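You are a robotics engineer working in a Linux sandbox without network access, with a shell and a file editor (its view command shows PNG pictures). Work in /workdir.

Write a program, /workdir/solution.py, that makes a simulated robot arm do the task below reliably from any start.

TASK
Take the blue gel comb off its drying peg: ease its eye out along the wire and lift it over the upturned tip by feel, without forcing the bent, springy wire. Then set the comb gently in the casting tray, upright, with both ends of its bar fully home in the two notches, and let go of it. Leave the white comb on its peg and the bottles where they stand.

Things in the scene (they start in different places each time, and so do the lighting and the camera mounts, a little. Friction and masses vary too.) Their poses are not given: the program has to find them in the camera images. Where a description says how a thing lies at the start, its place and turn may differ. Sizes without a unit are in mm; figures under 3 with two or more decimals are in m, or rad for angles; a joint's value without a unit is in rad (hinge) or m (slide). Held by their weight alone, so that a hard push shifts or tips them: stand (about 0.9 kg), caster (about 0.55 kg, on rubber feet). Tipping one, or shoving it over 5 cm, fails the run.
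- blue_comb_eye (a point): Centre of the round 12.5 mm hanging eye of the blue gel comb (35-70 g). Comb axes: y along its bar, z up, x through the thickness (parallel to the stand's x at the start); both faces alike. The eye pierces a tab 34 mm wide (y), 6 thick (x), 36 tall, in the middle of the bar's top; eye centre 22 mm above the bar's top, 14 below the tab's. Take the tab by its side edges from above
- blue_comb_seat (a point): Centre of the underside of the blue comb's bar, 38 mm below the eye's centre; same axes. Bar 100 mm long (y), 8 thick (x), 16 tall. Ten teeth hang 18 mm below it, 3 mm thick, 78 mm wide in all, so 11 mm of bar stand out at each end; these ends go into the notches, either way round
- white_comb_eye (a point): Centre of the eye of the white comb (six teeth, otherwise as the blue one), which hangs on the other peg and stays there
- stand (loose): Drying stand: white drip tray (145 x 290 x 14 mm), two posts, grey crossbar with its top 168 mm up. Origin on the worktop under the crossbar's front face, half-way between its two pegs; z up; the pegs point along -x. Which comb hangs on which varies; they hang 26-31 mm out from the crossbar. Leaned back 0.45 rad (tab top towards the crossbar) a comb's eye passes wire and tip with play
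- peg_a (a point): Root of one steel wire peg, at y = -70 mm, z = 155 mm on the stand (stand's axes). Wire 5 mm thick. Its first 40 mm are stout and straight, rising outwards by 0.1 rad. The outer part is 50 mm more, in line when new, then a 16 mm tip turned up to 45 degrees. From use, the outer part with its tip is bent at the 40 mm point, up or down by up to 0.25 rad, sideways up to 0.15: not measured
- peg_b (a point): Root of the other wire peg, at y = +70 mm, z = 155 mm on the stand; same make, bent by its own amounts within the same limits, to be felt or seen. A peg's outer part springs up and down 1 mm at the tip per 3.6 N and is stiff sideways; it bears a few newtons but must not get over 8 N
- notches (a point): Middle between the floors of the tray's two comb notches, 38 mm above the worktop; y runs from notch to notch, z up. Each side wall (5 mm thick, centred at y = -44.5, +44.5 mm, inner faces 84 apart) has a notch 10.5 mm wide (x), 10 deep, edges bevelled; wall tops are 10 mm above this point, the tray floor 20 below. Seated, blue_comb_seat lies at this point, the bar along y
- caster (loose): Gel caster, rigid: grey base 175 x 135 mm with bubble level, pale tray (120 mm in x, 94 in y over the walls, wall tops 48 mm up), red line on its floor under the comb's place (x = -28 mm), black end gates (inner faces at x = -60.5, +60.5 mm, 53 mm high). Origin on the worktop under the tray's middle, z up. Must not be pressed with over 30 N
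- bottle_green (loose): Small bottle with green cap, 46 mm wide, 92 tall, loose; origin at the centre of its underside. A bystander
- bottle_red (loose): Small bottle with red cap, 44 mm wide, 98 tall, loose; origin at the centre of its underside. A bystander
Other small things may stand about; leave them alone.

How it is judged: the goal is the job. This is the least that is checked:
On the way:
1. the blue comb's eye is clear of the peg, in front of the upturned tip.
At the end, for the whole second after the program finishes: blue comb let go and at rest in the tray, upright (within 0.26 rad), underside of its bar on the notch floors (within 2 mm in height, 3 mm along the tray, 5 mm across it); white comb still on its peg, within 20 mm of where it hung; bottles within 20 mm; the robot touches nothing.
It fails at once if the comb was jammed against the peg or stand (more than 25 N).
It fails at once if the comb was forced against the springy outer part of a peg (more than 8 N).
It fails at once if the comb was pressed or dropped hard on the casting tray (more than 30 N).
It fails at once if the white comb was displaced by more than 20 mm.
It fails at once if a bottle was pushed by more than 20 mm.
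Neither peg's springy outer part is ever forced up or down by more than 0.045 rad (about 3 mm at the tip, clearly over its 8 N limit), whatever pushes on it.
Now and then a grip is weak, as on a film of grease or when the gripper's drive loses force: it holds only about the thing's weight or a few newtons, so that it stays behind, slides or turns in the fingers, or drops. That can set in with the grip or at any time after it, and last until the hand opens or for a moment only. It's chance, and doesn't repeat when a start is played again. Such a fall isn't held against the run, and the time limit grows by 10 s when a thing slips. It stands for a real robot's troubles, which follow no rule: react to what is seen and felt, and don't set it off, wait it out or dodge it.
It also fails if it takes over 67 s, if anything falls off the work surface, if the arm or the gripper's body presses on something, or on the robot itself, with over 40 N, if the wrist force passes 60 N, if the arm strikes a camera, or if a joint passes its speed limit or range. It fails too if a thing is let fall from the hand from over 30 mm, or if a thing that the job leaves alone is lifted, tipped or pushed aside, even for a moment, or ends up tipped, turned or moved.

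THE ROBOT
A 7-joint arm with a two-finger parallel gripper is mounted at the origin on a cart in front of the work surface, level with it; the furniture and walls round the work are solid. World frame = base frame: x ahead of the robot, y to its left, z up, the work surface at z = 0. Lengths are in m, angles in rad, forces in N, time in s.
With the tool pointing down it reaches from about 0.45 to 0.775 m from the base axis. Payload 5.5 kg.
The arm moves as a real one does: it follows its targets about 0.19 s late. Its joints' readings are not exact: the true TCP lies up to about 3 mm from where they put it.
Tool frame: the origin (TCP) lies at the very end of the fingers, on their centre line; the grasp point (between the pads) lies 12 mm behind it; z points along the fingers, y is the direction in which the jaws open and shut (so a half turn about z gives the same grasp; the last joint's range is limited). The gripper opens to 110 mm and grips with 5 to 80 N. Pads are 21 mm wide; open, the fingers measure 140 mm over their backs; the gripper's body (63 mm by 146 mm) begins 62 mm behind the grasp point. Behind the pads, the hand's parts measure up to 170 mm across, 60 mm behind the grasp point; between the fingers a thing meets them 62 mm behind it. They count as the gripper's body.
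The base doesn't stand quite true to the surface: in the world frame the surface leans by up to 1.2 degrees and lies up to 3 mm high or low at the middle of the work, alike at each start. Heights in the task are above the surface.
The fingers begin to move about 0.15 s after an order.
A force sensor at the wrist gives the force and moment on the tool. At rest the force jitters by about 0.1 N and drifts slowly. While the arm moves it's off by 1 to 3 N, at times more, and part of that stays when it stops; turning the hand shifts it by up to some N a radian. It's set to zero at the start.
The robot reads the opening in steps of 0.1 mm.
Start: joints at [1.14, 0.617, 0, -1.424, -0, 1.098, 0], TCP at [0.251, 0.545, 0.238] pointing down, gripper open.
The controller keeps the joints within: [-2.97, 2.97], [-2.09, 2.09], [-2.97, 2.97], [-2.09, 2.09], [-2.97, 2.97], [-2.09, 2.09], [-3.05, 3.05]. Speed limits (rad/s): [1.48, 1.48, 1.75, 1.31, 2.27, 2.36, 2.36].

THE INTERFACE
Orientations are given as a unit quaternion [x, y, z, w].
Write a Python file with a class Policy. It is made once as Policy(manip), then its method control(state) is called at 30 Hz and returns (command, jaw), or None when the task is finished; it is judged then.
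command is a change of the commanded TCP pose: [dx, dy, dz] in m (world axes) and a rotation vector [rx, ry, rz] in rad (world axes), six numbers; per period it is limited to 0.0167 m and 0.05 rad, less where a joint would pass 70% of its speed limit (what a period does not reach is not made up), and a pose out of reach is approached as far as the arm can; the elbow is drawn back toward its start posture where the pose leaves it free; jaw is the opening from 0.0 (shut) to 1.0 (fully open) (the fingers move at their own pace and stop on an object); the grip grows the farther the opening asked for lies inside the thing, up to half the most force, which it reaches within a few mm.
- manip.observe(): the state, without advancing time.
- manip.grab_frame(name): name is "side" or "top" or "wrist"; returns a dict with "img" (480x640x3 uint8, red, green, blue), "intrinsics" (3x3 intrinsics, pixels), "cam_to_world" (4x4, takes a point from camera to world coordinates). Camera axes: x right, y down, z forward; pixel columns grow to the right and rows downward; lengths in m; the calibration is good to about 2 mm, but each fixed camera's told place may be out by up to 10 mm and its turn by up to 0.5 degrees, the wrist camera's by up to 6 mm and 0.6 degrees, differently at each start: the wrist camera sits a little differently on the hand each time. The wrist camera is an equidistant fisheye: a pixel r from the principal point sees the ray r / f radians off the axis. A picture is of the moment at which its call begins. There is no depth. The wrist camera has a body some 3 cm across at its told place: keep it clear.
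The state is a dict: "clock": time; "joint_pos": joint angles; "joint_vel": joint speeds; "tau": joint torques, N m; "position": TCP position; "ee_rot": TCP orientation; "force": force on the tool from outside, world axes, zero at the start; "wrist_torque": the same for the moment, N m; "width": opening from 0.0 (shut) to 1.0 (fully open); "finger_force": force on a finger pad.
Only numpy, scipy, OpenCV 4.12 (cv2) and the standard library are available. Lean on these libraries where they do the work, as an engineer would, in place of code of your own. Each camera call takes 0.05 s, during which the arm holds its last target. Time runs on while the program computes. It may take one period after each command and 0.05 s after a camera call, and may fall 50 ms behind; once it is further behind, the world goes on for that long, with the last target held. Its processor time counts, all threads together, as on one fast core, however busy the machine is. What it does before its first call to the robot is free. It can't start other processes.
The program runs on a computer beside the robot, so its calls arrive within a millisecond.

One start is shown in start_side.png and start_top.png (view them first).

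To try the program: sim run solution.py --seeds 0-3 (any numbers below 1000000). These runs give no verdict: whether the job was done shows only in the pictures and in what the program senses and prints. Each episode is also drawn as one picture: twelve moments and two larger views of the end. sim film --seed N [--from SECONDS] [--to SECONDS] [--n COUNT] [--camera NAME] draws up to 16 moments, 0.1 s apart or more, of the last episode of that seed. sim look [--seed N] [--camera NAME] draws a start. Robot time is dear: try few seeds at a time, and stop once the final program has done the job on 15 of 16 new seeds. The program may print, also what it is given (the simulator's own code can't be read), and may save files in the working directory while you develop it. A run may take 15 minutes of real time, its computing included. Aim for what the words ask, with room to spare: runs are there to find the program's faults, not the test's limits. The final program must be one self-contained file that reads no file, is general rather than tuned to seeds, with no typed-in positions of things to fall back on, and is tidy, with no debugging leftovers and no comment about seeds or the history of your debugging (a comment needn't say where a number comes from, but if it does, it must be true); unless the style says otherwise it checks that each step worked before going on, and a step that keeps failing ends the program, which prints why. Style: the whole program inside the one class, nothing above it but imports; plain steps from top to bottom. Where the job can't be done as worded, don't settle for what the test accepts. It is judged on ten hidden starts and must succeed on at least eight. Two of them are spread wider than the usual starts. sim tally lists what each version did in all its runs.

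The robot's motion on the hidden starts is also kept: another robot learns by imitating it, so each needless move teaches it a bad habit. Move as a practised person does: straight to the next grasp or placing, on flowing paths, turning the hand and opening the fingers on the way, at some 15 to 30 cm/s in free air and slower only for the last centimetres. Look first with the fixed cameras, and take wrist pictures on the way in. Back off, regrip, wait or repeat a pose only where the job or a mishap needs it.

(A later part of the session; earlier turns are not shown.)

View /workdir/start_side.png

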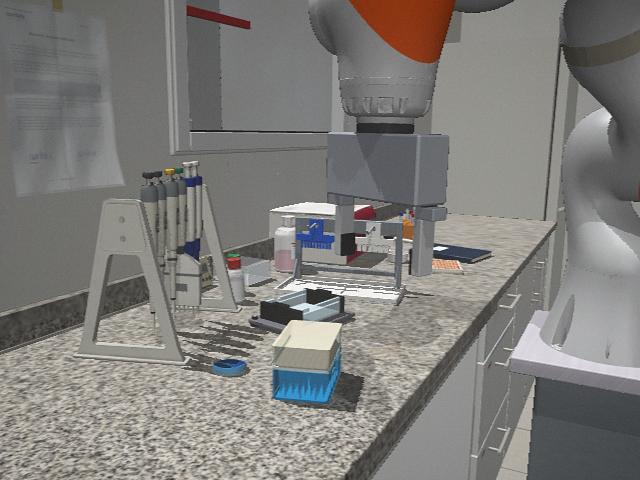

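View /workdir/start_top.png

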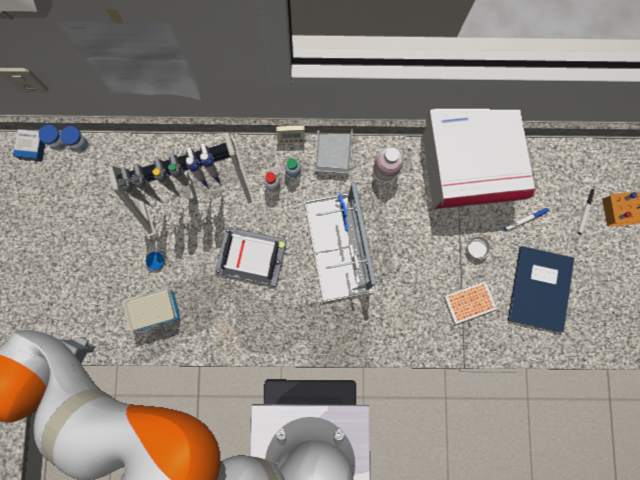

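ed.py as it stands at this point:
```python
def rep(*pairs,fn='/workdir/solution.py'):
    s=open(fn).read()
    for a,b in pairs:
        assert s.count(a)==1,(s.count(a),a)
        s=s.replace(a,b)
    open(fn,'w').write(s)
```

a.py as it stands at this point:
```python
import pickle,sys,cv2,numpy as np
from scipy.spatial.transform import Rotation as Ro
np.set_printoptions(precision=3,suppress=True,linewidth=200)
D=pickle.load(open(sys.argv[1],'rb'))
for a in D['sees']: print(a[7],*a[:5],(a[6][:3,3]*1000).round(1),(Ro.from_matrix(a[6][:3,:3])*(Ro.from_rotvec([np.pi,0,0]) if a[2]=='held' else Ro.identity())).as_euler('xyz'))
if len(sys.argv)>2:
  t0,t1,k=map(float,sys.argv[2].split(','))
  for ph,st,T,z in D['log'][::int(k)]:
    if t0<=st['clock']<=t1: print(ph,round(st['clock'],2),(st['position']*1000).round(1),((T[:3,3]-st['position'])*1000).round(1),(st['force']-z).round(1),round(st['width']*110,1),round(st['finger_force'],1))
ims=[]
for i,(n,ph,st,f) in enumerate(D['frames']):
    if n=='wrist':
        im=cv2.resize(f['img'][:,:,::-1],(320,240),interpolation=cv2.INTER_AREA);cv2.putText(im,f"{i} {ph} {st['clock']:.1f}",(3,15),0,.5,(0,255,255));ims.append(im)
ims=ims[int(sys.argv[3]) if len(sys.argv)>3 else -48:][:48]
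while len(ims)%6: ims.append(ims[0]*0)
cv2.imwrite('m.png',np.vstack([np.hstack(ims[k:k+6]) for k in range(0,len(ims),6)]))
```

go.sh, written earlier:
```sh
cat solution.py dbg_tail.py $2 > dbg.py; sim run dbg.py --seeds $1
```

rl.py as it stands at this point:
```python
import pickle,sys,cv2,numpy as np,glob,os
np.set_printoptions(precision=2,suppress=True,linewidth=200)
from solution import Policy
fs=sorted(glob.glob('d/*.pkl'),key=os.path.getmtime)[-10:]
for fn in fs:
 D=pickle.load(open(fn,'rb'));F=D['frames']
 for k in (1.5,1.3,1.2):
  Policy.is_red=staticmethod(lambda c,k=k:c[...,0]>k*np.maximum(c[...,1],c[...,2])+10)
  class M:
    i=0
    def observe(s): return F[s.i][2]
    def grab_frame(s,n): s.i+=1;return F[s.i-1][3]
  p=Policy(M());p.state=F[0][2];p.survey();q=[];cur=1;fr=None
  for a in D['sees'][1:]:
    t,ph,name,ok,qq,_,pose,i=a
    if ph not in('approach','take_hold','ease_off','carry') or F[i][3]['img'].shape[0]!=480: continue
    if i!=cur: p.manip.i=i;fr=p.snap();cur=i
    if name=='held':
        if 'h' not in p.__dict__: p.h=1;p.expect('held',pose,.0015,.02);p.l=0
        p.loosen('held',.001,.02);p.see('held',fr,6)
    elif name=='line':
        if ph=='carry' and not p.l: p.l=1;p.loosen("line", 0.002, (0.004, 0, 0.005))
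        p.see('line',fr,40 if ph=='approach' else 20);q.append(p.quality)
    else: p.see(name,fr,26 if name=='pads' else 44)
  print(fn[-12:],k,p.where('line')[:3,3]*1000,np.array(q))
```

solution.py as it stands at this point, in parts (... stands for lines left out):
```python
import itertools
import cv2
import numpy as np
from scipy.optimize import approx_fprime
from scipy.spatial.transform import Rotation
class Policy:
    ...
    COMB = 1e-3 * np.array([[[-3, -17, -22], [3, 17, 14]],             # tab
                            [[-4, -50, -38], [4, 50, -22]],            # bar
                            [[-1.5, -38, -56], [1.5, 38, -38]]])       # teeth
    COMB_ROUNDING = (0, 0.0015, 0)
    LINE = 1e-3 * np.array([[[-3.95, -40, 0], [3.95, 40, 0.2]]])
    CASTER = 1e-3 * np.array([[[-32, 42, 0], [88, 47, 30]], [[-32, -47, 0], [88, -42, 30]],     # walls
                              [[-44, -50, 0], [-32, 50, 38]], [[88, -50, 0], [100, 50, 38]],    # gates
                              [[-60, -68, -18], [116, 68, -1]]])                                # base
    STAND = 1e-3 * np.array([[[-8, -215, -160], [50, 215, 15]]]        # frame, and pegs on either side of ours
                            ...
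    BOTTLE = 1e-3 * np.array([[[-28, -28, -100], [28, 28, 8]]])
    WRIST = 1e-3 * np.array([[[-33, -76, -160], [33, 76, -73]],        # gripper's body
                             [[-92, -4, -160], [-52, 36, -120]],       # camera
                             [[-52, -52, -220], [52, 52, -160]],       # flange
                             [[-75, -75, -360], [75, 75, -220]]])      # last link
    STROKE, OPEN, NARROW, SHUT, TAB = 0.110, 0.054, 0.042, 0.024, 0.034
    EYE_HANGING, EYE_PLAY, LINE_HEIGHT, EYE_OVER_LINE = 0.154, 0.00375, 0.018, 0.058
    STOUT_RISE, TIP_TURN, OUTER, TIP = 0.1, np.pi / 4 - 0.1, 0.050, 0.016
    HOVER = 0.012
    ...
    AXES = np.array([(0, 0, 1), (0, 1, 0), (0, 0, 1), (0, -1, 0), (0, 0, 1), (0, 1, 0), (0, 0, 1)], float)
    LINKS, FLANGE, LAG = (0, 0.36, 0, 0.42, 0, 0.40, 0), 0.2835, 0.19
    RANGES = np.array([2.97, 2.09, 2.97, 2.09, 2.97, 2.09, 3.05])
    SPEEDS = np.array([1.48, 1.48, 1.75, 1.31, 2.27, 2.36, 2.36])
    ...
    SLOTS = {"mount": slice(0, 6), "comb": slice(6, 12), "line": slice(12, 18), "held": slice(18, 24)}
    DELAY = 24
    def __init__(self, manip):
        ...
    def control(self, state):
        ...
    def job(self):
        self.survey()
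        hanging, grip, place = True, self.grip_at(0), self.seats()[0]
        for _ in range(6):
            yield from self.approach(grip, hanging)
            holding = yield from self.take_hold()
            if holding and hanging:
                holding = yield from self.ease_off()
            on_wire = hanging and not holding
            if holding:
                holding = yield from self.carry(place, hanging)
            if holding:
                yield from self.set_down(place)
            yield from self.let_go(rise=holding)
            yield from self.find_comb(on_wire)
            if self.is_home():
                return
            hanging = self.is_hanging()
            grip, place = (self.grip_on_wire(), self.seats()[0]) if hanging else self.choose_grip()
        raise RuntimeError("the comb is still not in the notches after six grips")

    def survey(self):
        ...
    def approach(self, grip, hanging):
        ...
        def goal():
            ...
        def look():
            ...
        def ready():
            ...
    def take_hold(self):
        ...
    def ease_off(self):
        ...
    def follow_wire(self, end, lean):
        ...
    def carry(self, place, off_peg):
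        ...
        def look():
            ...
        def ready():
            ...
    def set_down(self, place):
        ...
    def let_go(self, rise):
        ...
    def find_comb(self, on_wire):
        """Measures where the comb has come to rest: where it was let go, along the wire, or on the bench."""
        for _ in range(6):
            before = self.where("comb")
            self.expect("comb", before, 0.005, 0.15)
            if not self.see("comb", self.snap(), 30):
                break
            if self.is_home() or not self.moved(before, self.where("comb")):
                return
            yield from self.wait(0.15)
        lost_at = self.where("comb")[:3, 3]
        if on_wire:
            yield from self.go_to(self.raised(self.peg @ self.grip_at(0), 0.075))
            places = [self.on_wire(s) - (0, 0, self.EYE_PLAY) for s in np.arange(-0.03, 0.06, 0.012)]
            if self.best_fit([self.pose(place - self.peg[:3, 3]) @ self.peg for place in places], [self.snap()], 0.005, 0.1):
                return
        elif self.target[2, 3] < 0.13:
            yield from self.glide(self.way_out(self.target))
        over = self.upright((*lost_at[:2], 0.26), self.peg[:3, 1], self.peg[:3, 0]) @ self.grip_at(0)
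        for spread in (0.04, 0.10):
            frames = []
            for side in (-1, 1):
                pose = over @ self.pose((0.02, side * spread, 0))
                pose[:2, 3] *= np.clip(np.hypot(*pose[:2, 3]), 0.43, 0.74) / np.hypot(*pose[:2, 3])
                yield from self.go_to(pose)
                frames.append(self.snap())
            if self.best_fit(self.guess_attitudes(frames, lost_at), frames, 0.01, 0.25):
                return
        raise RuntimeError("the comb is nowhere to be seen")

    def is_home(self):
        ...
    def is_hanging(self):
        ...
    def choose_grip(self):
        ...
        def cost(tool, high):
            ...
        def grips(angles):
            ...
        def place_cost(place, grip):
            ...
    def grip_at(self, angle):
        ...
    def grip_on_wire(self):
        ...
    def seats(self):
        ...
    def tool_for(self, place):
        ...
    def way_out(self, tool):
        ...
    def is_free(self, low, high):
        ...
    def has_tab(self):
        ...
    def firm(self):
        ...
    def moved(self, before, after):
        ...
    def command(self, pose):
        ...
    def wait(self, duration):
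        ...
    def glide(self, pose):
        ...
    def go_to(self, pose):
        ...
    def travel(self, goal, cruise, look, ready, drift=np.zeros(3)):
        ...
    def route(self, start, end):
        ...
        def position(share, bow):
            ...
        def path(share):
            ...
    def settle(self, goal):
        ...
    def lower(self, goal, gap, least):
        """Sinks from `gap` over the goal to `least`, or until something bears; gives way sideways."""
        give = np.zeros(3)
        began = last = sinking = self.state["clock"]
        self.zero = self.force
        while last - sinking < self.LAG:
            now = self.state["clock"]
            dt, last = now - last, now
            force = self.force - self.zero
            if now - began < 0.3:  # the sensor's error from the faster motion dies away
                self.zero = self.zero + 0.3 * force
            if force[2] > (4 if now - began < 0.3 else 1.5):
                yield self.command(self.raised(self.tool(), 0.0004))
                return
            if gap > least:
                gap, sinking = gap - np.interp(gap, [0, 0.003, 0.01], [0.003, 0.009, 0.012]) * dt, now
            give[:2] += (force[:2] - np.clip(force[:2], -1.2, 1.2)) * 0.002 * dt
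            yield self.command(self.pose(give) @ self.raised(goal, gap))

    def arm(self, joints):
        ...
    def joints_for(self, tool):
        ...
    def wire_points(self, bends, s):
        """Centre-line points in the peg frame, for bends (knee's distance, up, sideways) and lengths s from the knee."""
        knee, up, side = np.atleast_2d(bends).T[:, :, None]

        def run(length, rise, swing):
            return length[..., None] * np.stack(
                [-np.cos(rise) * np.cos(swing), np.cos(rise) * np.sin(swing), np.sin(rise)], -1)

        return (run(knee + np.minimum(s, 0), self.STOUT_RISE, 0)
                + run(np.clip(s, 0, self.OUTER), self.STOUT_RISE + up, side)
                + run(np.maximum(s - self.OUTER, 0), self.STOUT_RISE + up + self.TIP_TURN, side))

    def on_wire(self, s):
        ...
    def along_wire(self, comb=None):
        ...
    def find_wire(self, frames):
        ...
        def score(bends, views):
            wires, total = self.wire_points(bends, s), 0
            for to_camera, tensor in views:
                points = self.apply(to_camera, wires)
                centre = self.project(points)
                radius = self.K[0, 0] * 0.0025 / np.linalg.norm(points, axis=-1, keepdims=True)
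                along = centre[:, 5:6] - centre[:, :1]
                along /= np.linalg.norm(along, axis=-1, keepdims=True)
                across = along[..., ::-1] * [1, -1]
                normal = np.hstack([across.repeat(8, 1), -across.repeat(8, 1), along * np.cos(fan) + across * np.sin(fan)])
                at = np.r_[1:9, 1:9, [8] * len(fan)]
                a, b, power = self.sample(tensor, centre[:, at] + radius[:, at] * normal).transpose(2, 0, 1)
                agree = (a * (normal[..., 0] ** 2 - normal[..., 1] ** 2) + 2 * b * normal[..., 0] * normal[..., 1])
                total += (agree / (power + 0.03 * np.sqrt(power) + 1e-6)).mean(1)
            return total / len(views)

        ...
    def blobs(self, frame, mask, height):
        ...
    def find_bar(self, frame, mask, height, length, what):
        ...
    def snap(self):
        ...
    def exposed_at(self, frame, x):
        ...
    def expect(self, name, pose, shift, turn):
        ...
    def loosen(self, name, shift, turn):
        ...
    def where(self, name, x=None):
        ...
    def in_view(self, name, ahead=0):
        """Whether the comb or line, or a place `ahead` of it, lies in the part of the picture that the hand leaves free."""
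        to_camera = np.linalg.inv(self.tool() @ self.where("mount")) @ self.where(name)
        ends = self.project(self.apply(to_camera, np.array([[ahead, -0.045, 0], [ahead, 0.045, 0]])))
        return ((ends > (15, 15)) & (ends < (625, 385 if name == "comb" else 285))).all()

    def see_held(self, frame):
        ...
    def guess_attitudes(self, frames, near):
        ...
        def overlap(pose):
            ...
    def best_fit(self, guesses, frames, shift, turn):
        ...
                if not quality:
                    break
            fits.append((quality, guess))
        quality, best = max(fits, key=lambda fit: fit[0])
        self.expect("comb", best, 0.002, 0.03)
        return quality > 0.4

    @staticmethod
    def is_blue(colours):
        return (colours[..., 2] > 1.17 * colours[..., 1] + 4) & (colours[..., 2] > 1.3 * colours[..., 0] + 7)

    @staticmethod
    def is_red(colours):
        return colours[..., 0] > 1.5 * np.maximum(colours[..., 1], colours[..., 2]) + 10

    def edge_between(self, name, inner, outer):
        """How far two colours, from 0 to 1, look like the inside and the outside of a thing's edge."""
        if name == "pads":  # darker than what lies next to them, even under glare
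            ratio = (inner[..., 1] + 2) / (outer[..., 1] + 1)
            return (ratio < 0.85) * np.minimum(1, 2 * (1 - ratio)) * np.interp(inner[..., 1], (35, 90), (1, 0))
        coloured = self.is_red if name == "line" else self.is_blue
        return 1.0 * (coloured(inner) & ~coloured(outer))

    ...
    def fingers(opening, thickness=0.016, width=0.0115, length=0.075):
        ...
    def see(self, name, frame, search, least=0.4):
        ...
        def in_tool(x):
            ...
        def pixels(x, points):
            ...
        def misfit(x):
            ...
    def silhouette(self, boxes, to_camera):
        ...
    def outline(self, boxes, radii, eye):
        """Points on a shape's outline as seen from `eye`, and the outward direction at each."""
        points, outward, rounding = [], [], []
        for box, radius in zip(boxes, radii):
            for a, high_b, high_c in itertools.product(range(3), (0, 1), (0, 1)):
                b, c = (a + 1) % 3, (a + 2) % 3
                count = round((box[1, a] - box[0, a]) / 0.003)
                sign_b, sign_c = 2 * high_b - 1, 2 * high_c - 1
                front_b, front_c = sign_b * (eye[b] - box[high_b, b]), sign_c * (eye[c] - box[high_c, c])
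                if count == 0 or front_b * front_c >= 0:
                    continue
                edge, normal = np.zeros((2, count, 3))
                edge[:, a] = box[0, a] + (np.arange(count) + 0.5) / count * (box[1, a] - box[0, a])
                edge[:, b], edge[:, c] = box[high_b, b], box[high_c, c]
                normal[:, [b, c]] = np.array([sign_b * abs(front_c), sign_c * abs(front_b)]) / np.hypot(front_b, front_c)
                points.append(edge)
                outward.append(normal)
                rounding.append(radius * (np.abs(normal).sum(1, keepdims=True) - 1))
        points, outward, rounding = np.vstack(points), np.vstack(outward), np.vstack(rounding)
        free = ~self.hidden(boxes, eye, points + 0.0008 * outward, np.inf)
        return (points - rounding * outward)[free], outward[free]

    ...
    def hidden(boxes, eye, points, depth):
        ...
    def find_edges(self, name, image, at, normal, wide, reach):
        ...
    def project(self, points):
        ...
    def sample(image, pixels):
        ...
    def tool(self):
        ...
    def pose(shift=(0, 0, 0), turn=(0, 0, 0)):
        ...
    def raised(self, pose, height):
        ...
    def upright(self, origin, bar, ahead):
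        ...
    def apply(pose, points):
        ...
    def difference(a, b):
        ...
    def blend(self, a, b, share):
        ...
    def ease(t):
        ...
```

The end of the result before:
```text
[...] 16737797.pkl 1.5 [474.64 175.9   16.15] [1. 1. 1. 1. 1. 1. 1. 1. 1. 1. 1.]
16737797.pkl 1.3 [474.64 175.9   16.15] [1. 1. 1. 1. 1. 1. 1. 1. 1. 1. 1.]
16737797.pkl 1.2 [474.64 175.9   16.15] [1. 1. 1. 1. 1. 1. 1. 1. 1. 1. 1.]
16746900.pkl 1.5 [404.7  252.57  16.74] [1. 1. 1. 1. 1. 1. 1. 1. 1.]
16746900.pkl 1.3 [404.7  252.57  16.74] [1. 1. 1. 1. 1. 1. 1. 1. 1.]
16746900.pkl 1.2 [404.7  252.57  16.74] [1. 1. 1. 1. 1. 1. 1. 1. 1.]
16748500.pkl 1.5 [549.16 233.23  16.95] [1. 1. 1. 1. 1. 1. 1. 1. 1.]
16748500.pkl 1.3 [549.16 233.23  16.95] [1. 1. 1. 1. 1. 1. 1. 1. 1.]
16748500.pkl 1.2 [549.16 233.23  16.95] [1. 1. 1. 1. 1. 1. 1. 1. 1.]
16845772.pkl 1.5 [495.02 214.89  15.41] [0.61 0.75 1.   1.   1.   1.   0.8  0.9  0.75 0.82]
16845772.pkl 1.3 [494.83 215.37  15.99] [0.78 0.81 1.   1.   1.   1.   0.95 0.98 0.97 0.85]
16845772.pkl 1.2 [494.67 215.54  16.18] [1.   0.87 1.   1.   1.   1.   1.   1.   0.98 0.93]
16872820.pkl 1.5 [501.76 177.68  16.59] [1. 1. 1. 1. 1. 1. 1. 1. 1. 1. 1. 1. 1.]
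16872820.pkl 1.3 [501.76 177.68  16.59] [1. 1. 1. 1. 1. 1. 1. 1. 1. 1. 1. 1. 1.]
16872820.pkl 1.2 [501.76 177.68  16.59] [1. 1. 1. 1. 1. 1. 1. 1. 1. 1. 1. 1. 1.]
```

```bash
cd /workdir && python3 - <<'E'
from ed import rep
rep(('''    @staticmethod
    def is_red(colours):
        return colours[..., 0] > 1.5 * np.maximum(colours[..., 1], colours[..., 2]) + 10

''',''),
('''        coloured = self.is_red if name == "line" else self.is_blue
        return 1.0 * (coloured(inner) & ~coloured(outer))
''','''        if name == "line":  # redder than the tray, even under glare
            inside, outside = (side[..., 0] / (np.maximum(side[..., 1], side[..., 2]) + 8) for side in (inner, outer))
            return 1.0 * ((inside > np.maximum(1.2 * outside, 1.15)) & (outside < 1.5))
        return 1.0 * (self.is_blue(inner) & ~self.is_blue(outer))
'''),
("np.interp(gap, [0, 0.003, 0.01], [0.003, 0.009, 0.012])","np.interp(gap, [0.0005, 0.004, 0.01], [0.003, 0.009, 0.013])"),
('''            places = [self.on_wire(s) - (0, 0, self.EYE_PLAY) for s in np.arange(-0.03, 0.06, 0.012)]
            if self.best_fit([self.pose(place - self.peg[:3, 3]) @ self.peg for place in places], [self.snap()], 0.005, 0.1):
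''','''            shifts = [self.on_wire(s) - self.peg[:3, 3] - (0, 0, self.EYE_PLAY) for s in np.arange(-0.03, 0.06, 0.012)]
            if self.best_fit([self.pose(shift) @ self.peg for shift in shifts], [self.snap()], 0.005, 0.1):
'''),
('"""Centre-line points in the peg frame, for bends (knee\'s distance, up, sideways) and lengths s from the knee."""','"""Centre-line points in the peg\'s frame at lengths s past the knee, for bends (way to knee, up, sideways)."""'),
('''                normal = np.hstack([across.repeat(8, 1), -across.repeat(8, 1), along * np.cos(fan) + across * np.sin(fan)])
''','''                round_tip = along * np.cos(fan) + across * np.sin(fan)
                normal = np.hstack([across.repeat(8, 1), -across.repeat(8, 1), round_tip])
'''),
('"""Whether the comb or line, or a place `ahead` of it, lies in the part of the picture that the hand leaves free."""','"""Whether the comb or line, or a place `ahead` of it, is in the picture and clear of the hand."""'),
('''                normal[:, [b, c]] = np.array([sign_b * abs(front_c), sign_c * abs(front_b)]) / np.hypot(front_b, front_c)
''','''                normal[:, b], normal[:, c] = sign_b * abs(front_c), sign_c * abs(front_b)
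                normal /= np.hypot(front_b, front_c)
'''),
)
E
sed -i 's/for k in (1.5,1.3,1.2)/for k in (0,)/; s/\[-10:\]/[-22:]/' rl.py; python3 rl.py; awk 'length>120{print FILENAME": "FNR": "length}' solution.py
```

```text
Traceback (most recent call last):
  File "/workdir/rl.py", line 6, in <module>
    D=pickle.load(open(fn,'rb'));F=D['frames']
                                   ~^^^^^^^^^^
TypeError: tuple indices must be integers or slices, not str
```

```bash
cd /workdir && sed -i "s#d/\*.pkl#d/r1[6]*.pkl#" rl.py; python3 rl.py
```

```text
16128582.pkl 0 [499.   180.89  16.54] [1. 1. 1. 1.]
16185899.pkl 0 [431.95 161.2   16.55] [1.   1.   1.   1.   1.   0.97 1.   1.   1.   1.   1.  ]
16217053.pkl 0 [454.17 202.16  16.46] [1. 1. 1. 1. 1. 1.]
Traceback (most recent call last):
  File "/workdir/rl.py", line 16, in <module>
    if ph not in('approach','take_hold','ease_off','carry') or F[i][3]['img'].shape[0]!=480: continue
                                                               ~^^^
IndexError: list index out of range
```

```bash
cd /workdir && sed -i "s#if ph not in#if i>=len(F) or ph not in#" rl.py; python3 rl.py
```

```text
16128582.pkl 0 [499.   180.89  16.54] [1. 1. 1. 1.]
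16185899.pkl 0 [431.95 161.2   16.55] [1.   1.   1.   1.   1.   0.97 1.   1.   1.   1.   1.  ]
16217053.pkl 0 [454.17 202.16  16.46] [1. 1. 1. 1. 1. 1.]
16405158.pkl 0 [570.86 262.98  17.  ] [1. 1. 1. 1. 1. 0. 0. 0. 0. 0. 0. 0. 0.]
16488418.pkl 0 [503.8  211.67  16.98] [1.   1.   1.   0.98 1.   1.   0.98 1.   0.98 0.98 1.   1.  ]
16576016.pkl 0 [424.72 197.39  16.25] [1.   1.   0.   0.   0.   0.   0.32]
16672599.pkl 0 [424.01 197.11  16.05] [1. 1. 1.]
16706373.pkl 0 [501.85 177.63  16.35] [1.   1.   1.   1.   1.   1.   1.   1.   1.   1.   0.97 1.   0.98]
16707805.pkl 0 [386.16 251.08  17.68] [1. 1. 1. 1. 1. 1. 1. 1. 1.]
16715649.pkl 0 [494.88 215.38  16.02] [0.69 0.77 1.   1.   1.   1.   0.98 1.   0.85 0.95]
16719903.pkl 0 [542.93 284.66  17.15] [1. 1. 1. 1. 1. 1. 1. 1. 1. 1. 1. 1.]
16737205.pkl 0 [460.14 112.46  15.75] [1.   1.   1.   1.   1.   1.   1.   1.   0.98 1.  ]
16737797.pkl 0 [474.64 175.9   16.15] [1. 1. 1. 1. 1. 1. 1. 1. 1. 1. 1.]
16746900.pkl 0 [404.7  252.57  16.74] [1. 1. 1. 1. 1. 1. 1. 1. 1.]
16748500.pkl 0 [549.16 233.23  16.95] [1. 1. 1. 1. 1. 1. 1. 1. 1.]
16845772.pkl 0 [494.62 215.42  16.13] [0.65 0.85 1.   1.   1.   1.   1.   1.   0.97 0.98]
16872820.pkl 0 [501.76 177.68  16.59] [1. 1. 1. 1. 1. 1. 1. 1. 1. 1. 1. 1. 1.]
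```

```bash
cd /workdir && python3 - <<'E'
from ed import rep
rep(('''            if self.is_home():
                return
            hanging''','''            if self.is_home():
                print("The comb stands in the notches.")
                return
            hanging'''))
E
sim run solution.py --seeds 100-103
```

```text
seed 100: ran (14.95 s, 0.07 s of it while the program computed)
  peaks (forces smoothed over 0.04 s; joint_speed as a share of its limit): {'wrist_N': 11.3, 'joint_speed': 0.45}
  printed:
    The comb stands in the notches.
seed 101: ran (15.0 s, 0.07 s of it while the program computed)
  peaks (forces smoothed over 0.04 s; joint_speed as a share of its limit): {'wrist_N': 5.14, 'joint_speed': 0.51}
  printed:
    The comb stands in the notches.
seed 102: ran (15.81 s, 0.06 s of it while the program computed)
  peaks (forces smoothed over 0.04 s; joint_speed as a share of its limit): {'wrist_N': 4.66, 'joint_speed': 0.51}
  printed:
    The comb stands in the notches.
seed 103: ran (15.67 s, 0.1 s of it while the program computed)
  peaks (forces smoothed over 0.04 s; joint_speed as a share of its limit): {'wrist_N': 9.28, 'joint_speed': 0.51}
  printed:
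    The comb stands in the notches.
seed 100 drawn, picture: /workdir/pics/film_54_100.png
seed 101 drawn, picture: /workdir/pics/film_54_101.png
seed 102 drawn, picture: /workdir/pics/film_54_102.png
seed 103 drawn, picture: /workdir/pics/film_54_103.png
4 run
```

View /workdir/pics/film_54_100.png

View /workdir/pics/film_54_103.png

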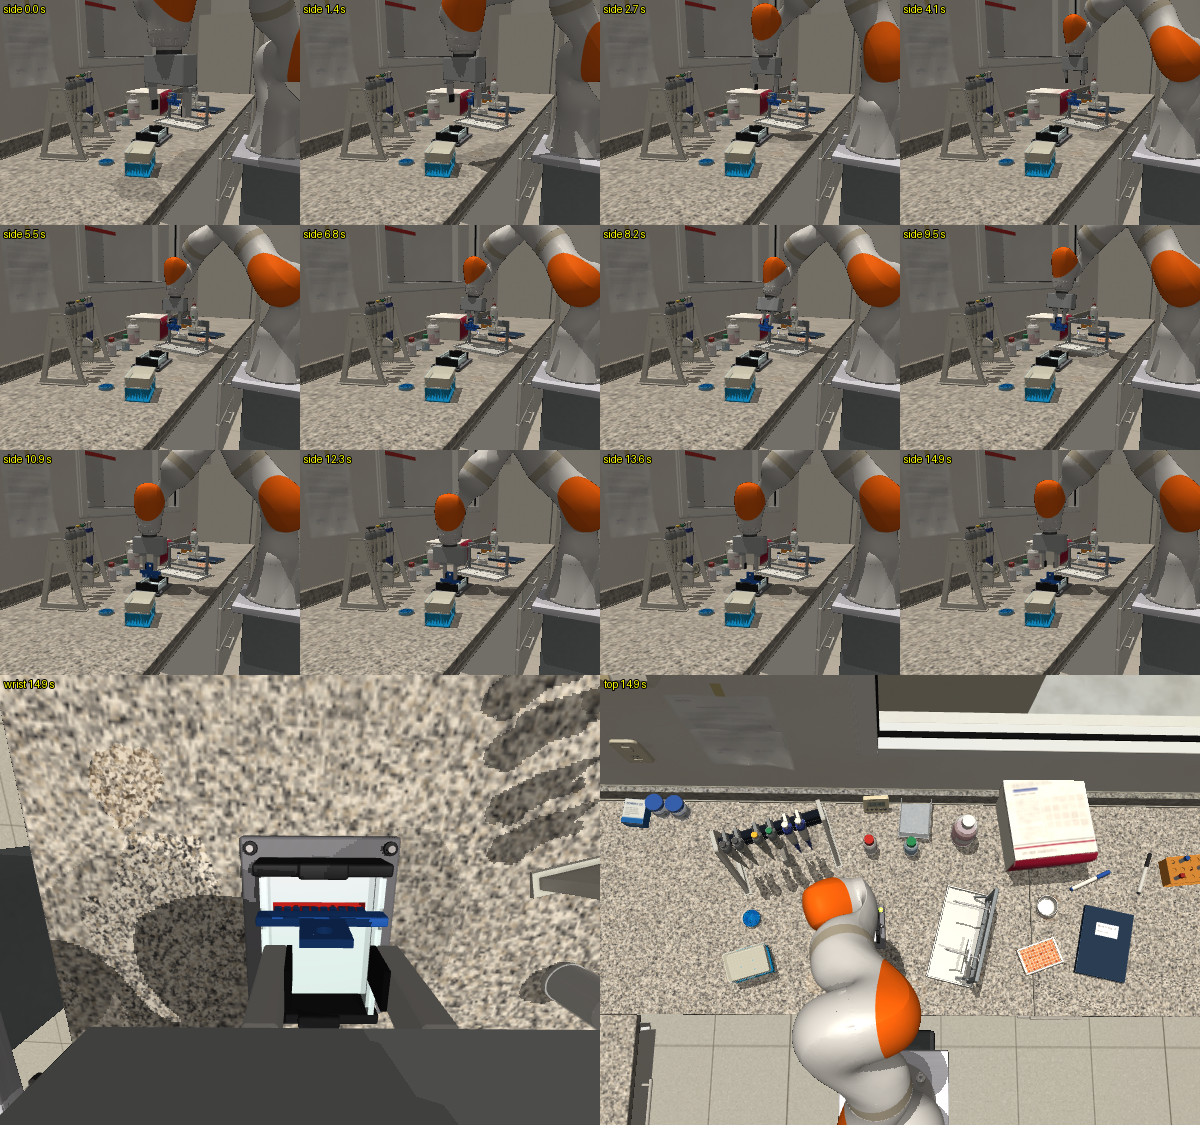

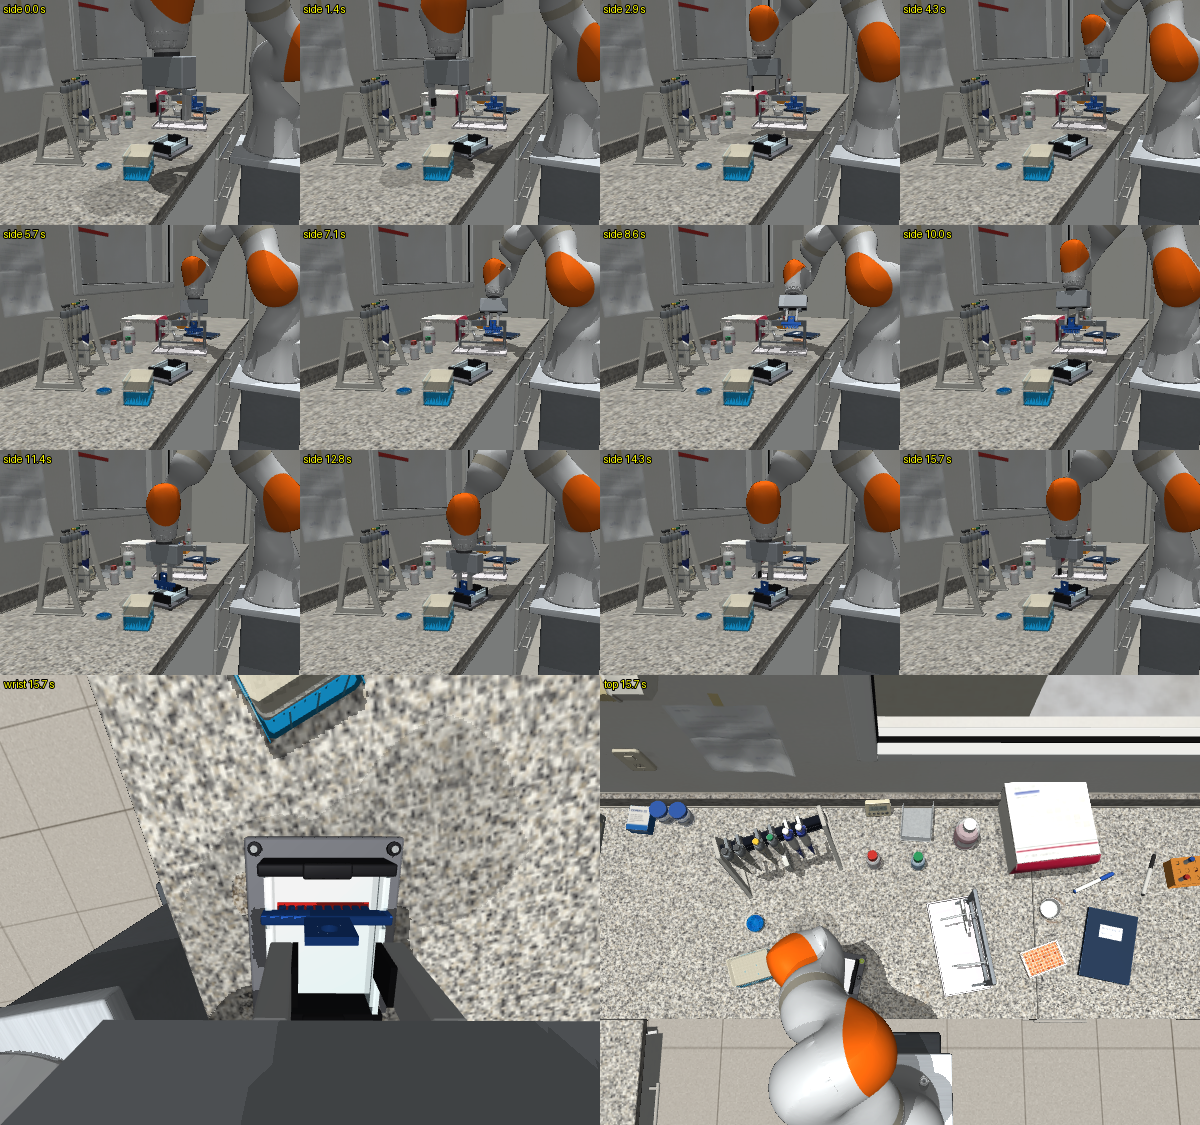

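```bash
cd /workdir && bash go.sh 100 | tee o.txt; python3 a.py $(grep -o '/workdir/d/r[0-9]*.pkl' o.txt) 11.2,14,1 | tail -100
```

```text
seed 100: ran (14.94 s, 0.06 s of it while the program computed)
  peaks (forces smoothed over 0.04 s; joint_speed as a share of its limit): {'wrist_N': 5.81, 'joint_speed': 0.45}
  printed:
    wire [ 0.013 -0.167 -0.017] 0.035 8 views 0.104 s
    The comb stands in the notches.
    approach@0.0 take_hold@5.5 ease_off@5.8 carry@8.6 set_down@11.3 let_go@12.7 end 13.6
    take_hold Fmax 0.8; ease_off Fmax 1.6; carry Fmax 4.4; set_down Fmax 3.9; let_go Fmax 7.2; minfinger 40 fails [] minq {'held': 0.82, 'comb': 0.74, 'line': 0.52, 'pads': 0.94} maxcpu 0.016
    final seat err mm [ 0.072 -0.148  0.831] [-0.005  0.001 -0.001]
    /workdir/d/r17071153.pkl
seed 100 drawn, picture: /workdir/pics/film_55_100.png
1 run
10 4.87 approach comb True 0.83 [ 551.8 -240.9  148.5] [ 0.004  0.052 -1.817]
12 5.76 take_hold held True 0.86 [ -0.   -0.2 -17.4] [-0.004 -0.008  0.   ]
13 6.08 ease_off held True 0.86 [ -0.   -0.3 -17.4] [-0.005 -0.007  0.001]
14 6.39 ease_off held True 0.86 [ -0.1  -0.2 -17.5] [-0.003 -0.007  0.   ]
15 6.71 ease_off held True 0.85 [ -0.1  -0.2 -17.4] [-0.003 -0.005  0.   ]
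16 7.03 ease_off held True 0.83 [ -0.1  -0.2 -17.4] [-0.004 -0.006  0.001]
17 7.34 ease_off held True 0.83 [ -0.1  -0.2 -17.4] [-0.004 -0.005  0.001]
18 7.66 ease_off held True 0.85 [ -0.1  -0.1 -17.4] [-0.001 -0.004 -0.001]
19 7.97 ease_off held True 0.88 [ -0.1  -0.1 -17.4] [-0.001 -0.005 -0.001]
20 8.29 ease_off held True 0.88 [ -0.1  -0.1 -17.3] [-0.    -0.004 -0.001]
21 8.81 carry held True 0.88 [ -0.1  -0.  -17.3] [ 0.    -0.004 -0.002]
22 9.06 carry held True 0.89 [ -0.1  -0.1 -17.4] [-0.002 -0.005 -0.001]
23 9.31 carry held True 0.89 [ -0.1  -0.2 -17.4] [-0.003 -0.005  0.   ]
24 9.56 carry held True 0.88 [ -0.1  -0.2 -17.4] [-0.004 -0.006  0.001]
24 9.56 carry line True 0.98 [510.5 145.2  12.6] [-0.002  0.    -1.505]
25 9.81 carry held True 0.88 [ -0.1  -0.2 -17.5] [-0.004 -0.006  0.   ]
25 9.81 carry line True 0.97 [510.9 145.2  12.6] [-0.002  0.    -1.506]
26 10.06 carry held True 0.89 [ -0.2  -0.2 -17.6] [-0.005 -0.006  0.001]
26 10.06 carry line True 0.97 [511.3 144.8  13.6] [-0.002  0.    -1.505]
27 10.31 carry held True 0.82 [ -0.2  -0.1 -17.6] [-0.002 -0.004 -0.   ]
27 10.31 carry line True 0.98 [511.6 144.6  14.2] [-0.002  0.    -1.505]
28 10.56 carry held True 0.85 [ -0.1  -0.2 -17.6] [-0.003 -0.006  0.   ]
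28 10.56 carry line True 1.0 [511.7 144.4  14.9] [ 0.005  0.    -1.513]
29 10.81 carry held True 0.82 [ -0.2  -0.1 -17.6] [-0.    -0.004 -0.001]
29 10.81 carry line True 0.8 [511.6 144.5  15.1] [ 0.008  0.    -1.514]
30 11.06 carry held True 0.82 [ -0.2   0.  -17.6] [ 0.001 -0.004 -0.002]
30 11.06 carry line True 1.0 [511.6 144.6  15.2] [ 0.01   0.    -1.513]
31 11.34 carry held True 0.82 [ -0.2  -0.1 -17.6] [-0.002 -0.003 -0.   ]
32 13.59 let_go comb True 0.87 [511.  144.4  74.1] [ 0.005  0.001 -1.514]
carry 11.21 [511.2 144.3  79.9] [ -0.    0.  -11.1] [0.2 0.7 0.2] 33.4 40.0
carry 11.24 [511.2 144.3  78. ] [-0.  -0.  -9.9] [0.2 0.7 0.3] 33.4 40.0
carry 11.28 [511.2 144.3  76.1] [-0.  -0.  -8.4] [ 0.6  0.7 -0.7] 33.4 40.0
carry 11.31 [511.2 144.3  74.4] [ 0.  -0.  -6.8] [ 0.4  0.8 -1. ] 33.4 40.0
set_down 11.34 [511.1 144.3  72.9] [-0.  -0.  -5.3] [ 0.1 -0.2  0.1] 33.4 40.0
set_down 11.43 [511.1 144.3  70.2] [ 0.1 -0.1 -3.7] [ 0.1 -0.5  0.1] 33.4 40.0
set_down 11.46 [511.1 144.3  69.5] [ 0.1 -0.1 -3.4] [ 0.5 -0.1  0.2] 33.4 40.0
set_down 11.49 [511.1 144.3  69. ] [ 0.  -0.1 -3.3] [ 0.3 -0.1  0.5] 33.4 40.0
set_down 11.53 [511.1 144.3  68.4] [ 0.1 -0.1 -3.2] [-0.1  0.5  0.1] 33.4 40.0
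set_down 11.56 [511.1 144.3  67.9] [ 0.1 -0.  -3.1] [0.  0.  0.1] 33.4 40.0
set_down 11.59 [511.  144.3  67.4] [ 0.1 -0.  -3. ] [-0.1 -0.2  0.1] 33.4 40.0
set_down 11.62 [511.  144.3  66.9] [ 0.1 -0.  -2.9] [-0.5 -0.1  0.2] 33.4 40.0
set_down 11.66 [511.  144.3  66.4] [ 0.1 -0.  -2.9] [-0.5  0.3 -0.6] 33.4 40.0
set_down 11.69 [511.  144.3  66. ] [ 0.1 -0.  -2.8] [-0.5  0.2 -0.4] 33.4 40.0
set_down 11.72 [511.  144.3  65.5] [ 0.1 -0.  -2.7] [ 0.2 -0.4 -0.3] 33.4 40.0
set_down 11.76 [511.  144.3  65.1] [ 0.1 -0.  -2.6] [ 0.1 -0.1  0.1] 33.4 40.0
set_down 11.79 [511.  144.3  64.7] [ 0.1 -0.  -2.6] [-0.5 -0.2  0.1] 33.4 40.0
set_down 11.82 [511.  144.3  64.2] [ 0.1 -0.  -2.5] [-0.6  0.1 -0. ] 33.4 40.0
set_down 11.86 [511.  144.3  63.8] [ 0.1 -0.  -2.5] [-0.4 -0.3  0.2] 33.4 40.0
set_down 11.89 [511.  144.3  63.4] [ 0.1 -0.  -2.4] [-0.3 -0.3 -0.1] 33.4 40.0
set_down 11.93 [511.  144.3  63. ] [ 0.1 -0.  -2.3] [ 0.1 -0.5  0.1] 33.4 40.0
set_down 11.96 [511.  144.3  62.7] [ 0.1 -0.  -2.3] [-0.1 -0.1  0.3] 33.4 40.0
set_down 11.99 [511.  144.3  62.3] [ 0.1 -0.  -2.2] [-0.3  0.   0.1] 33.4 40.0
set_down 12.03 [511.  144.3  61.9] [ 0.1 -0.  -2.2] [-0.2 -0.1 -0.1] 33.4 40.0
set_down 12.06 [511.  144.3  61.6] [ 0.1 -0.  -2.1] [-0.2 -0.2  0.2] 33.4 40.0
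set_down 12.09 [511.  144.3  61.2] [ 0.1 -0.  -2.1] [-0.3 -0.4 -0.1] 33.4 40.0
set_down 12.12 [511.  144.3  60.9] [ 0.1 -0.  -2. ] [-0.4 -0.3  0.6] 33.4 40.0
set_down 12.16 [511.  144.3  60.6] [ 0.1 -0.  -2. ] [-0.3 -0.6  0.6] 33.4 40.0
set_down 12.19 [511.  144.3  60.3] [ 0.1 -0.  -1.9] [-0.3 -0.5  0.3] 33.4 40.0
set_down 12.22 [511.  144.3  59.9] [ 0.1 -0.  -1.8] [-0.5 -0.4  0.1] 33.4 40.0
set_down 12.26 [511.  144.3  59.6] [ 0.1 -0.  -1.7] [-0.1 -0.2  0.3] 33.4 40.0
set_down 12.29 [511.  144.3  59.4] [ 0.1 -0.  -1.6] [-0.4 -0.1  0.4] 33.4 40.0
set_down 12.32 [511.  144.3  59.1] [ 0.1 -0.  -1.5] [-0.3 -0.3  0.3] 33.4 40.0
set_down 12.36 [511.  144.3  58.8] [ 0.1 -0.  -1.5] [-0.3 -0.2 -0.1] 33.4 40.0
set_down 12.39 [511.  144.3  58.6] [ 0.1 -0.  -1.4] [-0.2 -0.5  0.4] 33.4 40.0
set_down 12.43 [511.  144.3  58.3] [ 0.1 -0.  -1.3] [-0.3 -0.   0.5] 33.4 40.0
set_down 12.46 [511.  144.3  58.1] [ 0.1 -0.  -1.2] [-0.2 -0.1  0.4] 33.4 40.0
set_down 12.49 [511.  144.3  57.9] [ 0.1 -0.  -1.2] [-0.3  0.  -0. ] 33.4 40.0
set_down 12.53 [511.  144.3  57.7] [ 0.1 -0.  -1.1] [-0.  -0.2 -0.1] 33.4 40.0
set_down 12.56 [511.  144.3  57.5] [ 0.1 -0.  -1. ] [-0.2 -0.2 -0. ] 33.4 40.0
set_down 12.59 [511.  144.3  57.3] [ 0.1 -0.  -1. ] [-0.3 -0.   0.5] 33.4 40.0
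set_down 12.62 [511.  144.3  57.2] [0.  0.  0.4] [-0.1  0.1  3.9] 33.4 40.0
let_go 12.66 [511.1 144.3  57.1] [-0.  -0.   0.5] [-0.4 -0.3  6.4] 33.4 40.0
let_go 12.69 [511.1 144.3  57. ] [-0.  -0.   0.6] [-0.3 -0.3  7.2] 33.4 40.0
let_go 12.72 [511.1 144.3  57. ] [-0.  -0.   0.5] [-0.3 -0.5  6. ] 33.4 40.0
let_go 12.76 [511.  144.3  57.1] [ 0.  -0.   0.4] [-0.6 -0.5  4.1] 33.4 40.0
let_go 12.79 [511.  144.3  57.2] [ 0.  -0.   0.3] [-0.5 -0.4  2.4] 33.4 40.0
let_go 12.82 [511.  144.3  57.3] [ 0.  -0.   0.3] [-0.2 -0.3  0.4] 35.0 0.0
let_go 12.86 [511.  144.3  57.3] [ 0.1 -0.   0.2] [-0.3 -0.2  0.4] 38.6 0.0
let_go 12.89 [511.  144.3  57.4] [ 0.1 -0.   0.6] [-0.1 -0.2  0.3] 40.3 0.0
let_go 12.93 [511.  144.3  57.4] [ 0.1 -0.   1.6] [-0.4 -0.2  0.5] 41.1 0.0
let_go 12.96 [511.  144.3  57.5] [ 0.1 -0.   3.2] [-0.2 -0.6  0.3] 41.6 0.0
let_go 12.99 [510.9 144.3  57.6] [ 0.1 -0.   5.3] [-0.2 -0.4  0.2] 41.9 0.0
let_go 13.03 [510.9 144.3  57.9] [ 0.1 -0.   7.7] [-0.3 -0.1 -0.1] 41.9 0.0
let_go 13.06 [510.9 144.3  58.4] [ 0.1 -0.  10.3] [-0.3 -0.5  0.1] 42.0 0.0
let_go 13.09 [510.9 144.3  59.2] [ 0.2 -0.  12.9] [-0.3 -0.9 -0.1] 42.0 0.0
let_go 13.12 [510.9 144.3  60.4] [ 0.2 -0.  15.3] [-0.3 -0.4 -0.3] 42.0 0.0
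let_go 13.16 [510.9 144.3  62.1] [ 0.2 -0.  17.5] [-0.   0.1 -0.8] 42.0 0.0
let_go 13.19 [510.9 144.3  64.1] [ 0.2 -0.  19.4] [-0.6  0.  -1. ] 42.0 0.0
let_go 13.22 [510.9 144.3  66.5] [ 0.2 -0.  21. ] [-0.6 -0.  -0.5] 42.0 0.0
let_go 13.26 [510.9 144.3  69.2] [ 0.1 -0.  22.2] [-0.9 -0.3 -0.2] 42.0 0.0
let_go 13.29 [510.9 144.3  72.2] [ 0.1 -0.  23. ] [-0.1 -0.8 -0.9] 42.0 0.0
let_go 13.32 [511.  144.3  75.5] [ 0.1 -0.  23.4] [-0.5 -0.4 -1.1] 42.0 0.0
let_go 13.36 [511.  144.3  78.9] [ 0.1 -0.  23.3] [-0.5 -0.1 -0.5] 42.0 0.0
let_go 13.39 [511.  144.4  82.4] [ 0.  -0.  22.8] [-0.7  0.8 -0.1] 42.0 0.0
let_go 13.43 [511.  144.3  86. ] [-0.  -0.  21.8] [-0.5  1.   0.6] 42.0 0.0
let_go 13.46 [511.1 144.4  89.6] [-0.  -0.1 20.3] [0.7 0.3 0.5] 42.0 0.0
let_go 13.49 [511.1 144.4  93. ] [-0.  -0.  18.4] [ 0.8 -0.2  1. ] 42.0 0.0
let_go 13.53 [511.1 144.4  96.4] [-0.1 -0.1 16. ] [ 0.4 -0.6  0.8] 42.0 0.0
let_go 13.56 [511.1 144.4  99.4] [-0.1 -0.1 13.1] [ 1.2 -0.3  1. ] 42.0 0.0
let_go 13.59 [511.1 144.4 102.2] [-0.1 -0.1 10.3] [ 0.7 -0.5  0.8] 42.0 0.0
```

```bash
cd /workdir && sim run solution.py --seeds 104-109
```

```text
seed 104: ran (15.91 s, 0.06 s of it while the program computed)
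  peaks (forces smoothed over 0.04 s; joint_speed as a share of its limit): {'wrist_N': 5.2, 'joint_speed': 0.51}
  printed:
    The comb stands in the notches.
seed 105: ran (14.53 s, 0.05 s of it while the program computed)
  peaks (forces smoothed over 0.04 s; joint_speed as a share of its limit): {'wrist_N': 9.29, 'joint_speed': 0.51}
  printed:
    The comb stands in the notches.
seed 106: ran (15.85 s)
  peaks (forces smoothed over 0.04 s; joint_speed as a share of its limit): {'wrist_N': 3.97, 'joint_speed': 0.48}
  printed:
    The comb stands in the notches.
seed 107: ran (15.97 s, 0.05 s of it while the program computed)
  peaks (forces smoothed over 0.04 s; joint_speed as a share of its limit): {'wrist_N': 3.63, 'joint_speed': 0.51}
  printed:
    The comb stands in the notches.
seed 108: ran (15.2 s, 0.05 s of it while the program computed)
  peaks (forces smoothed over 0.04 s; joint_speed as a share of its limit): {'wrist_N': 8.05, 'joint_speed': 0.5}
  printed:
    The comb stands in the notches.
seed 109: ran (14.72 s)
  peaks (forces smoothed over 0.04 s; joint_speed as a share of its limit): {'wrist_N': 4.17, 'joint_speed': 0.48}
  printed:
    The comb stands in the notches.
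seed 104 drawn, picture: /workdir/pics/film_61_104.png
seed 105 drawn, picture: /workdir/pics/film_61_105.png
seed 106 drawn, picture: /workdir/pics/film_61_106.png
seed 107 drawn, picture: /workdir/pics/film_61_107.png
seed 108 drawn, picture: /workdir/pics/film_61_108.png
seed 109 drawn, picture: /workdir/pics/film_61_109.png
6 run
```

```bash
cd /workdir && sim run solution.py --seeds 110-115; python3 - <<'E'
import cv2,glob,numpy as np,os
ims=[];tops=[]
for s in range(100,116):
    f=[g for g in sorted(glob.glob(f'pics/film_*_{s}.png'),key=os.path.getmtime)]
    im=cv2.imread(f[0]);c=cv2.resize(im[810:1010,220:440],(330,300));cv2.putText(c,str(s),(3,18),0,.6,(0,255,255),2);ims.append(c)
cv2.imwrite('m.png',np.vstack([np.hstack(ims[k:k+4]) for k in range(0,16,4)]))
E
sim tally | tail -5
```

View /workdir/m.png

```text
seed 110: ran (14.42 s, 0.05 s of it while the program computed)
  peaks (forces smoothed over 0.04 s; joint_speed as a share of its limit): {'wrist_N': 4.6, 'joint_speed': 0.51}
  printed:
    The comb stands in the notches.
seed 111: ran (14.92 s, 0.06 s of it while the program computed)
  peaks (forces smoothed over 0.04 s; joint_speed as a share of its limit): {'wrist_N': 7.66, 'joint_speed': 0.45}
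  printed:
    The comb stands in the notches.
seed 112: ran (15.88 s, 0.05 s of it while the program computed)
  peaks (forces smoothed over 0.04 s; joint_speed as a share of its limit): {'wrist_N': 4.21, 'joint_speed': 0.46}
  printed:
    The grip gave way on the wire.
    The comb stands in the notches.
seed 113: ran (15.38 s, 0.05 s of it while the program computed)
  peaks (forces smoothed over 0.04 s; joint_speed as a share of its limit): {'wrist_N': 5.25, 'joint_speed': 0.5}
  printed:
    The comb stands in the notches.
seed 114: ran (15.22 s)
  peaks (forces smoothed over 0.04 s; joint_speed as a share of its limit): {'wrist_N': 5.65, 'joint_speed': 0.45}
  printed:
    The comb stands in the notches.
seed 115: ran (14.43 s)
  peaks (forces smoothed over 0.04 s; joint_speed as a share of its limit): {'wrist_N': 5.39, 'joint_speed': 0.49}
  printed:
    The comb stands in the notches.
seed 110 drawn, picture: /workdir/pics/film_67_110.png
seed 111 drawn, picture: /workdir/pics/film_67_111.png
seed 112 drawn, picture: /workdir/pics/film_67_112.png
seed 113 drawn, picture: /workdir/pics/film_67_113.png
seed 114 drawn, picture: /workdir/pics/film_67_114.png
seed 115 drawn, picture: /workdir/pics/film_67_115.png
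6 run
version 21, dbg.py: 8 runs, on seeds 18-25; peak wrist force 9 N, highest fall 2 mm, largest shift of a thing to be left alone 0 mm
version 22, dbg.py: 1 runs, on seeds 19; peak wrist force 13 N, highest fall 0 mm, largest shift of a thing to be left alone 0 mm
version 23, dbg.py: 1 runs, on seeds 21; peak wrist force 6 N, highest fall 0 mm, largest shift of a thing to be left alone 0 mm
version 24, solution.py as it stands: 16 runs, on seeds 100-115; peak wrist force 11 N, highest fall 0 mm, largest shift of a thing to be left alone 0 mm
version 25, dbg.py: 1 runs, on seeds 100; peak wrist force 6 N, highest fall 0 mm, largest shift of a thing to be left alone 0 mm
```

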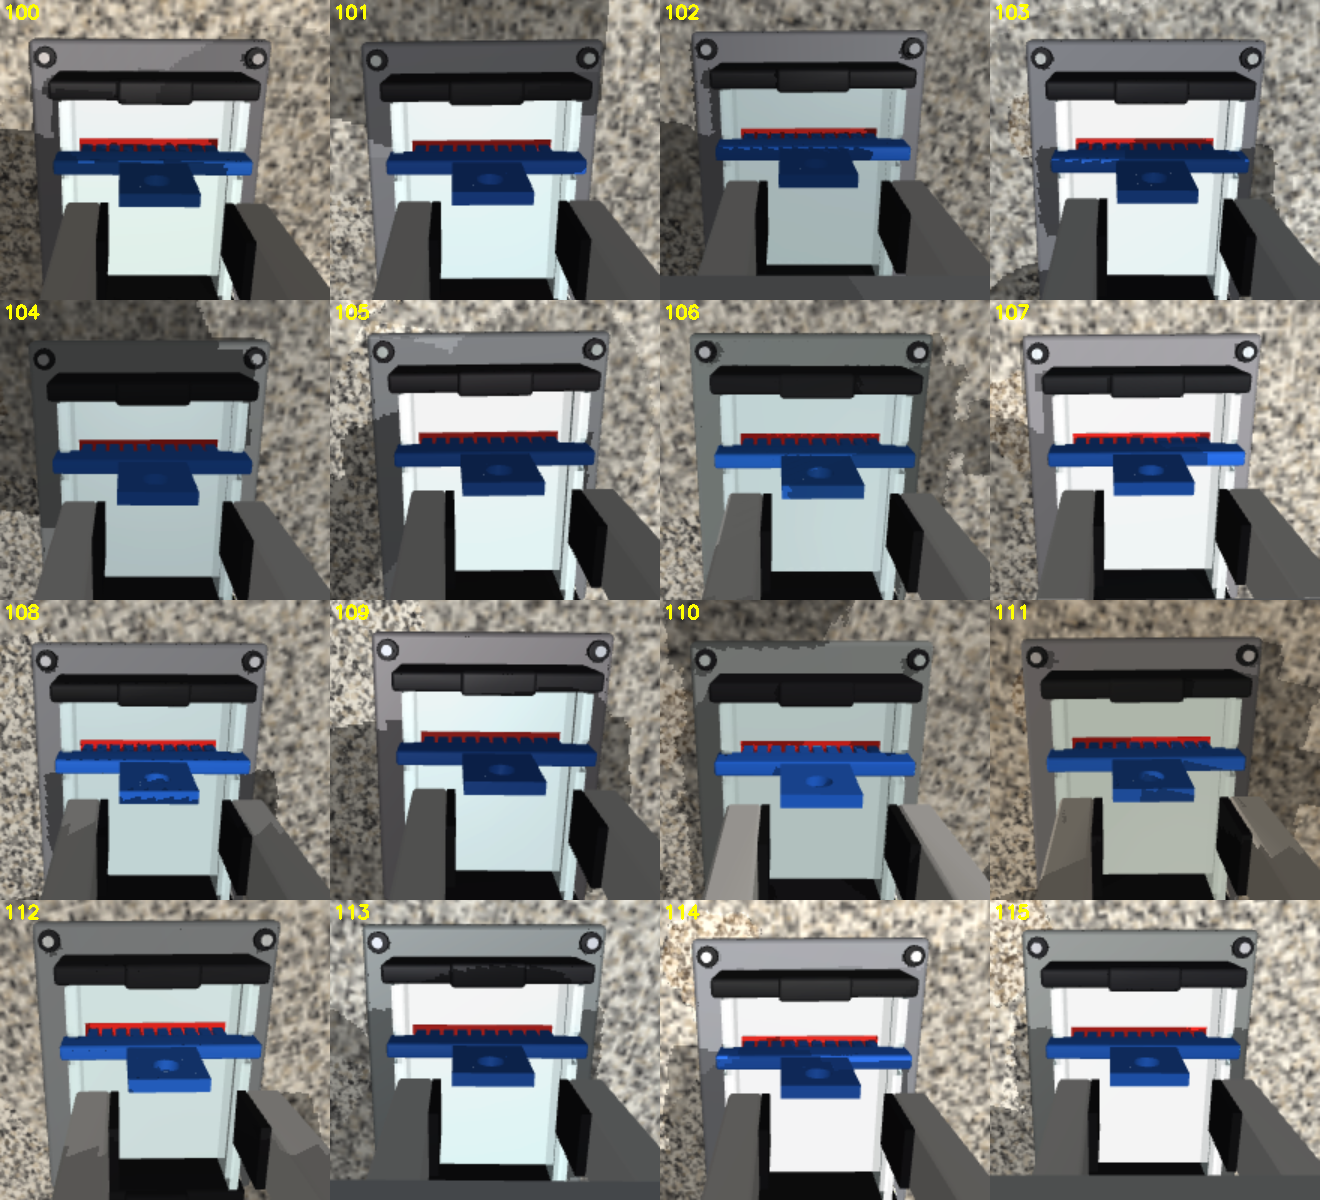

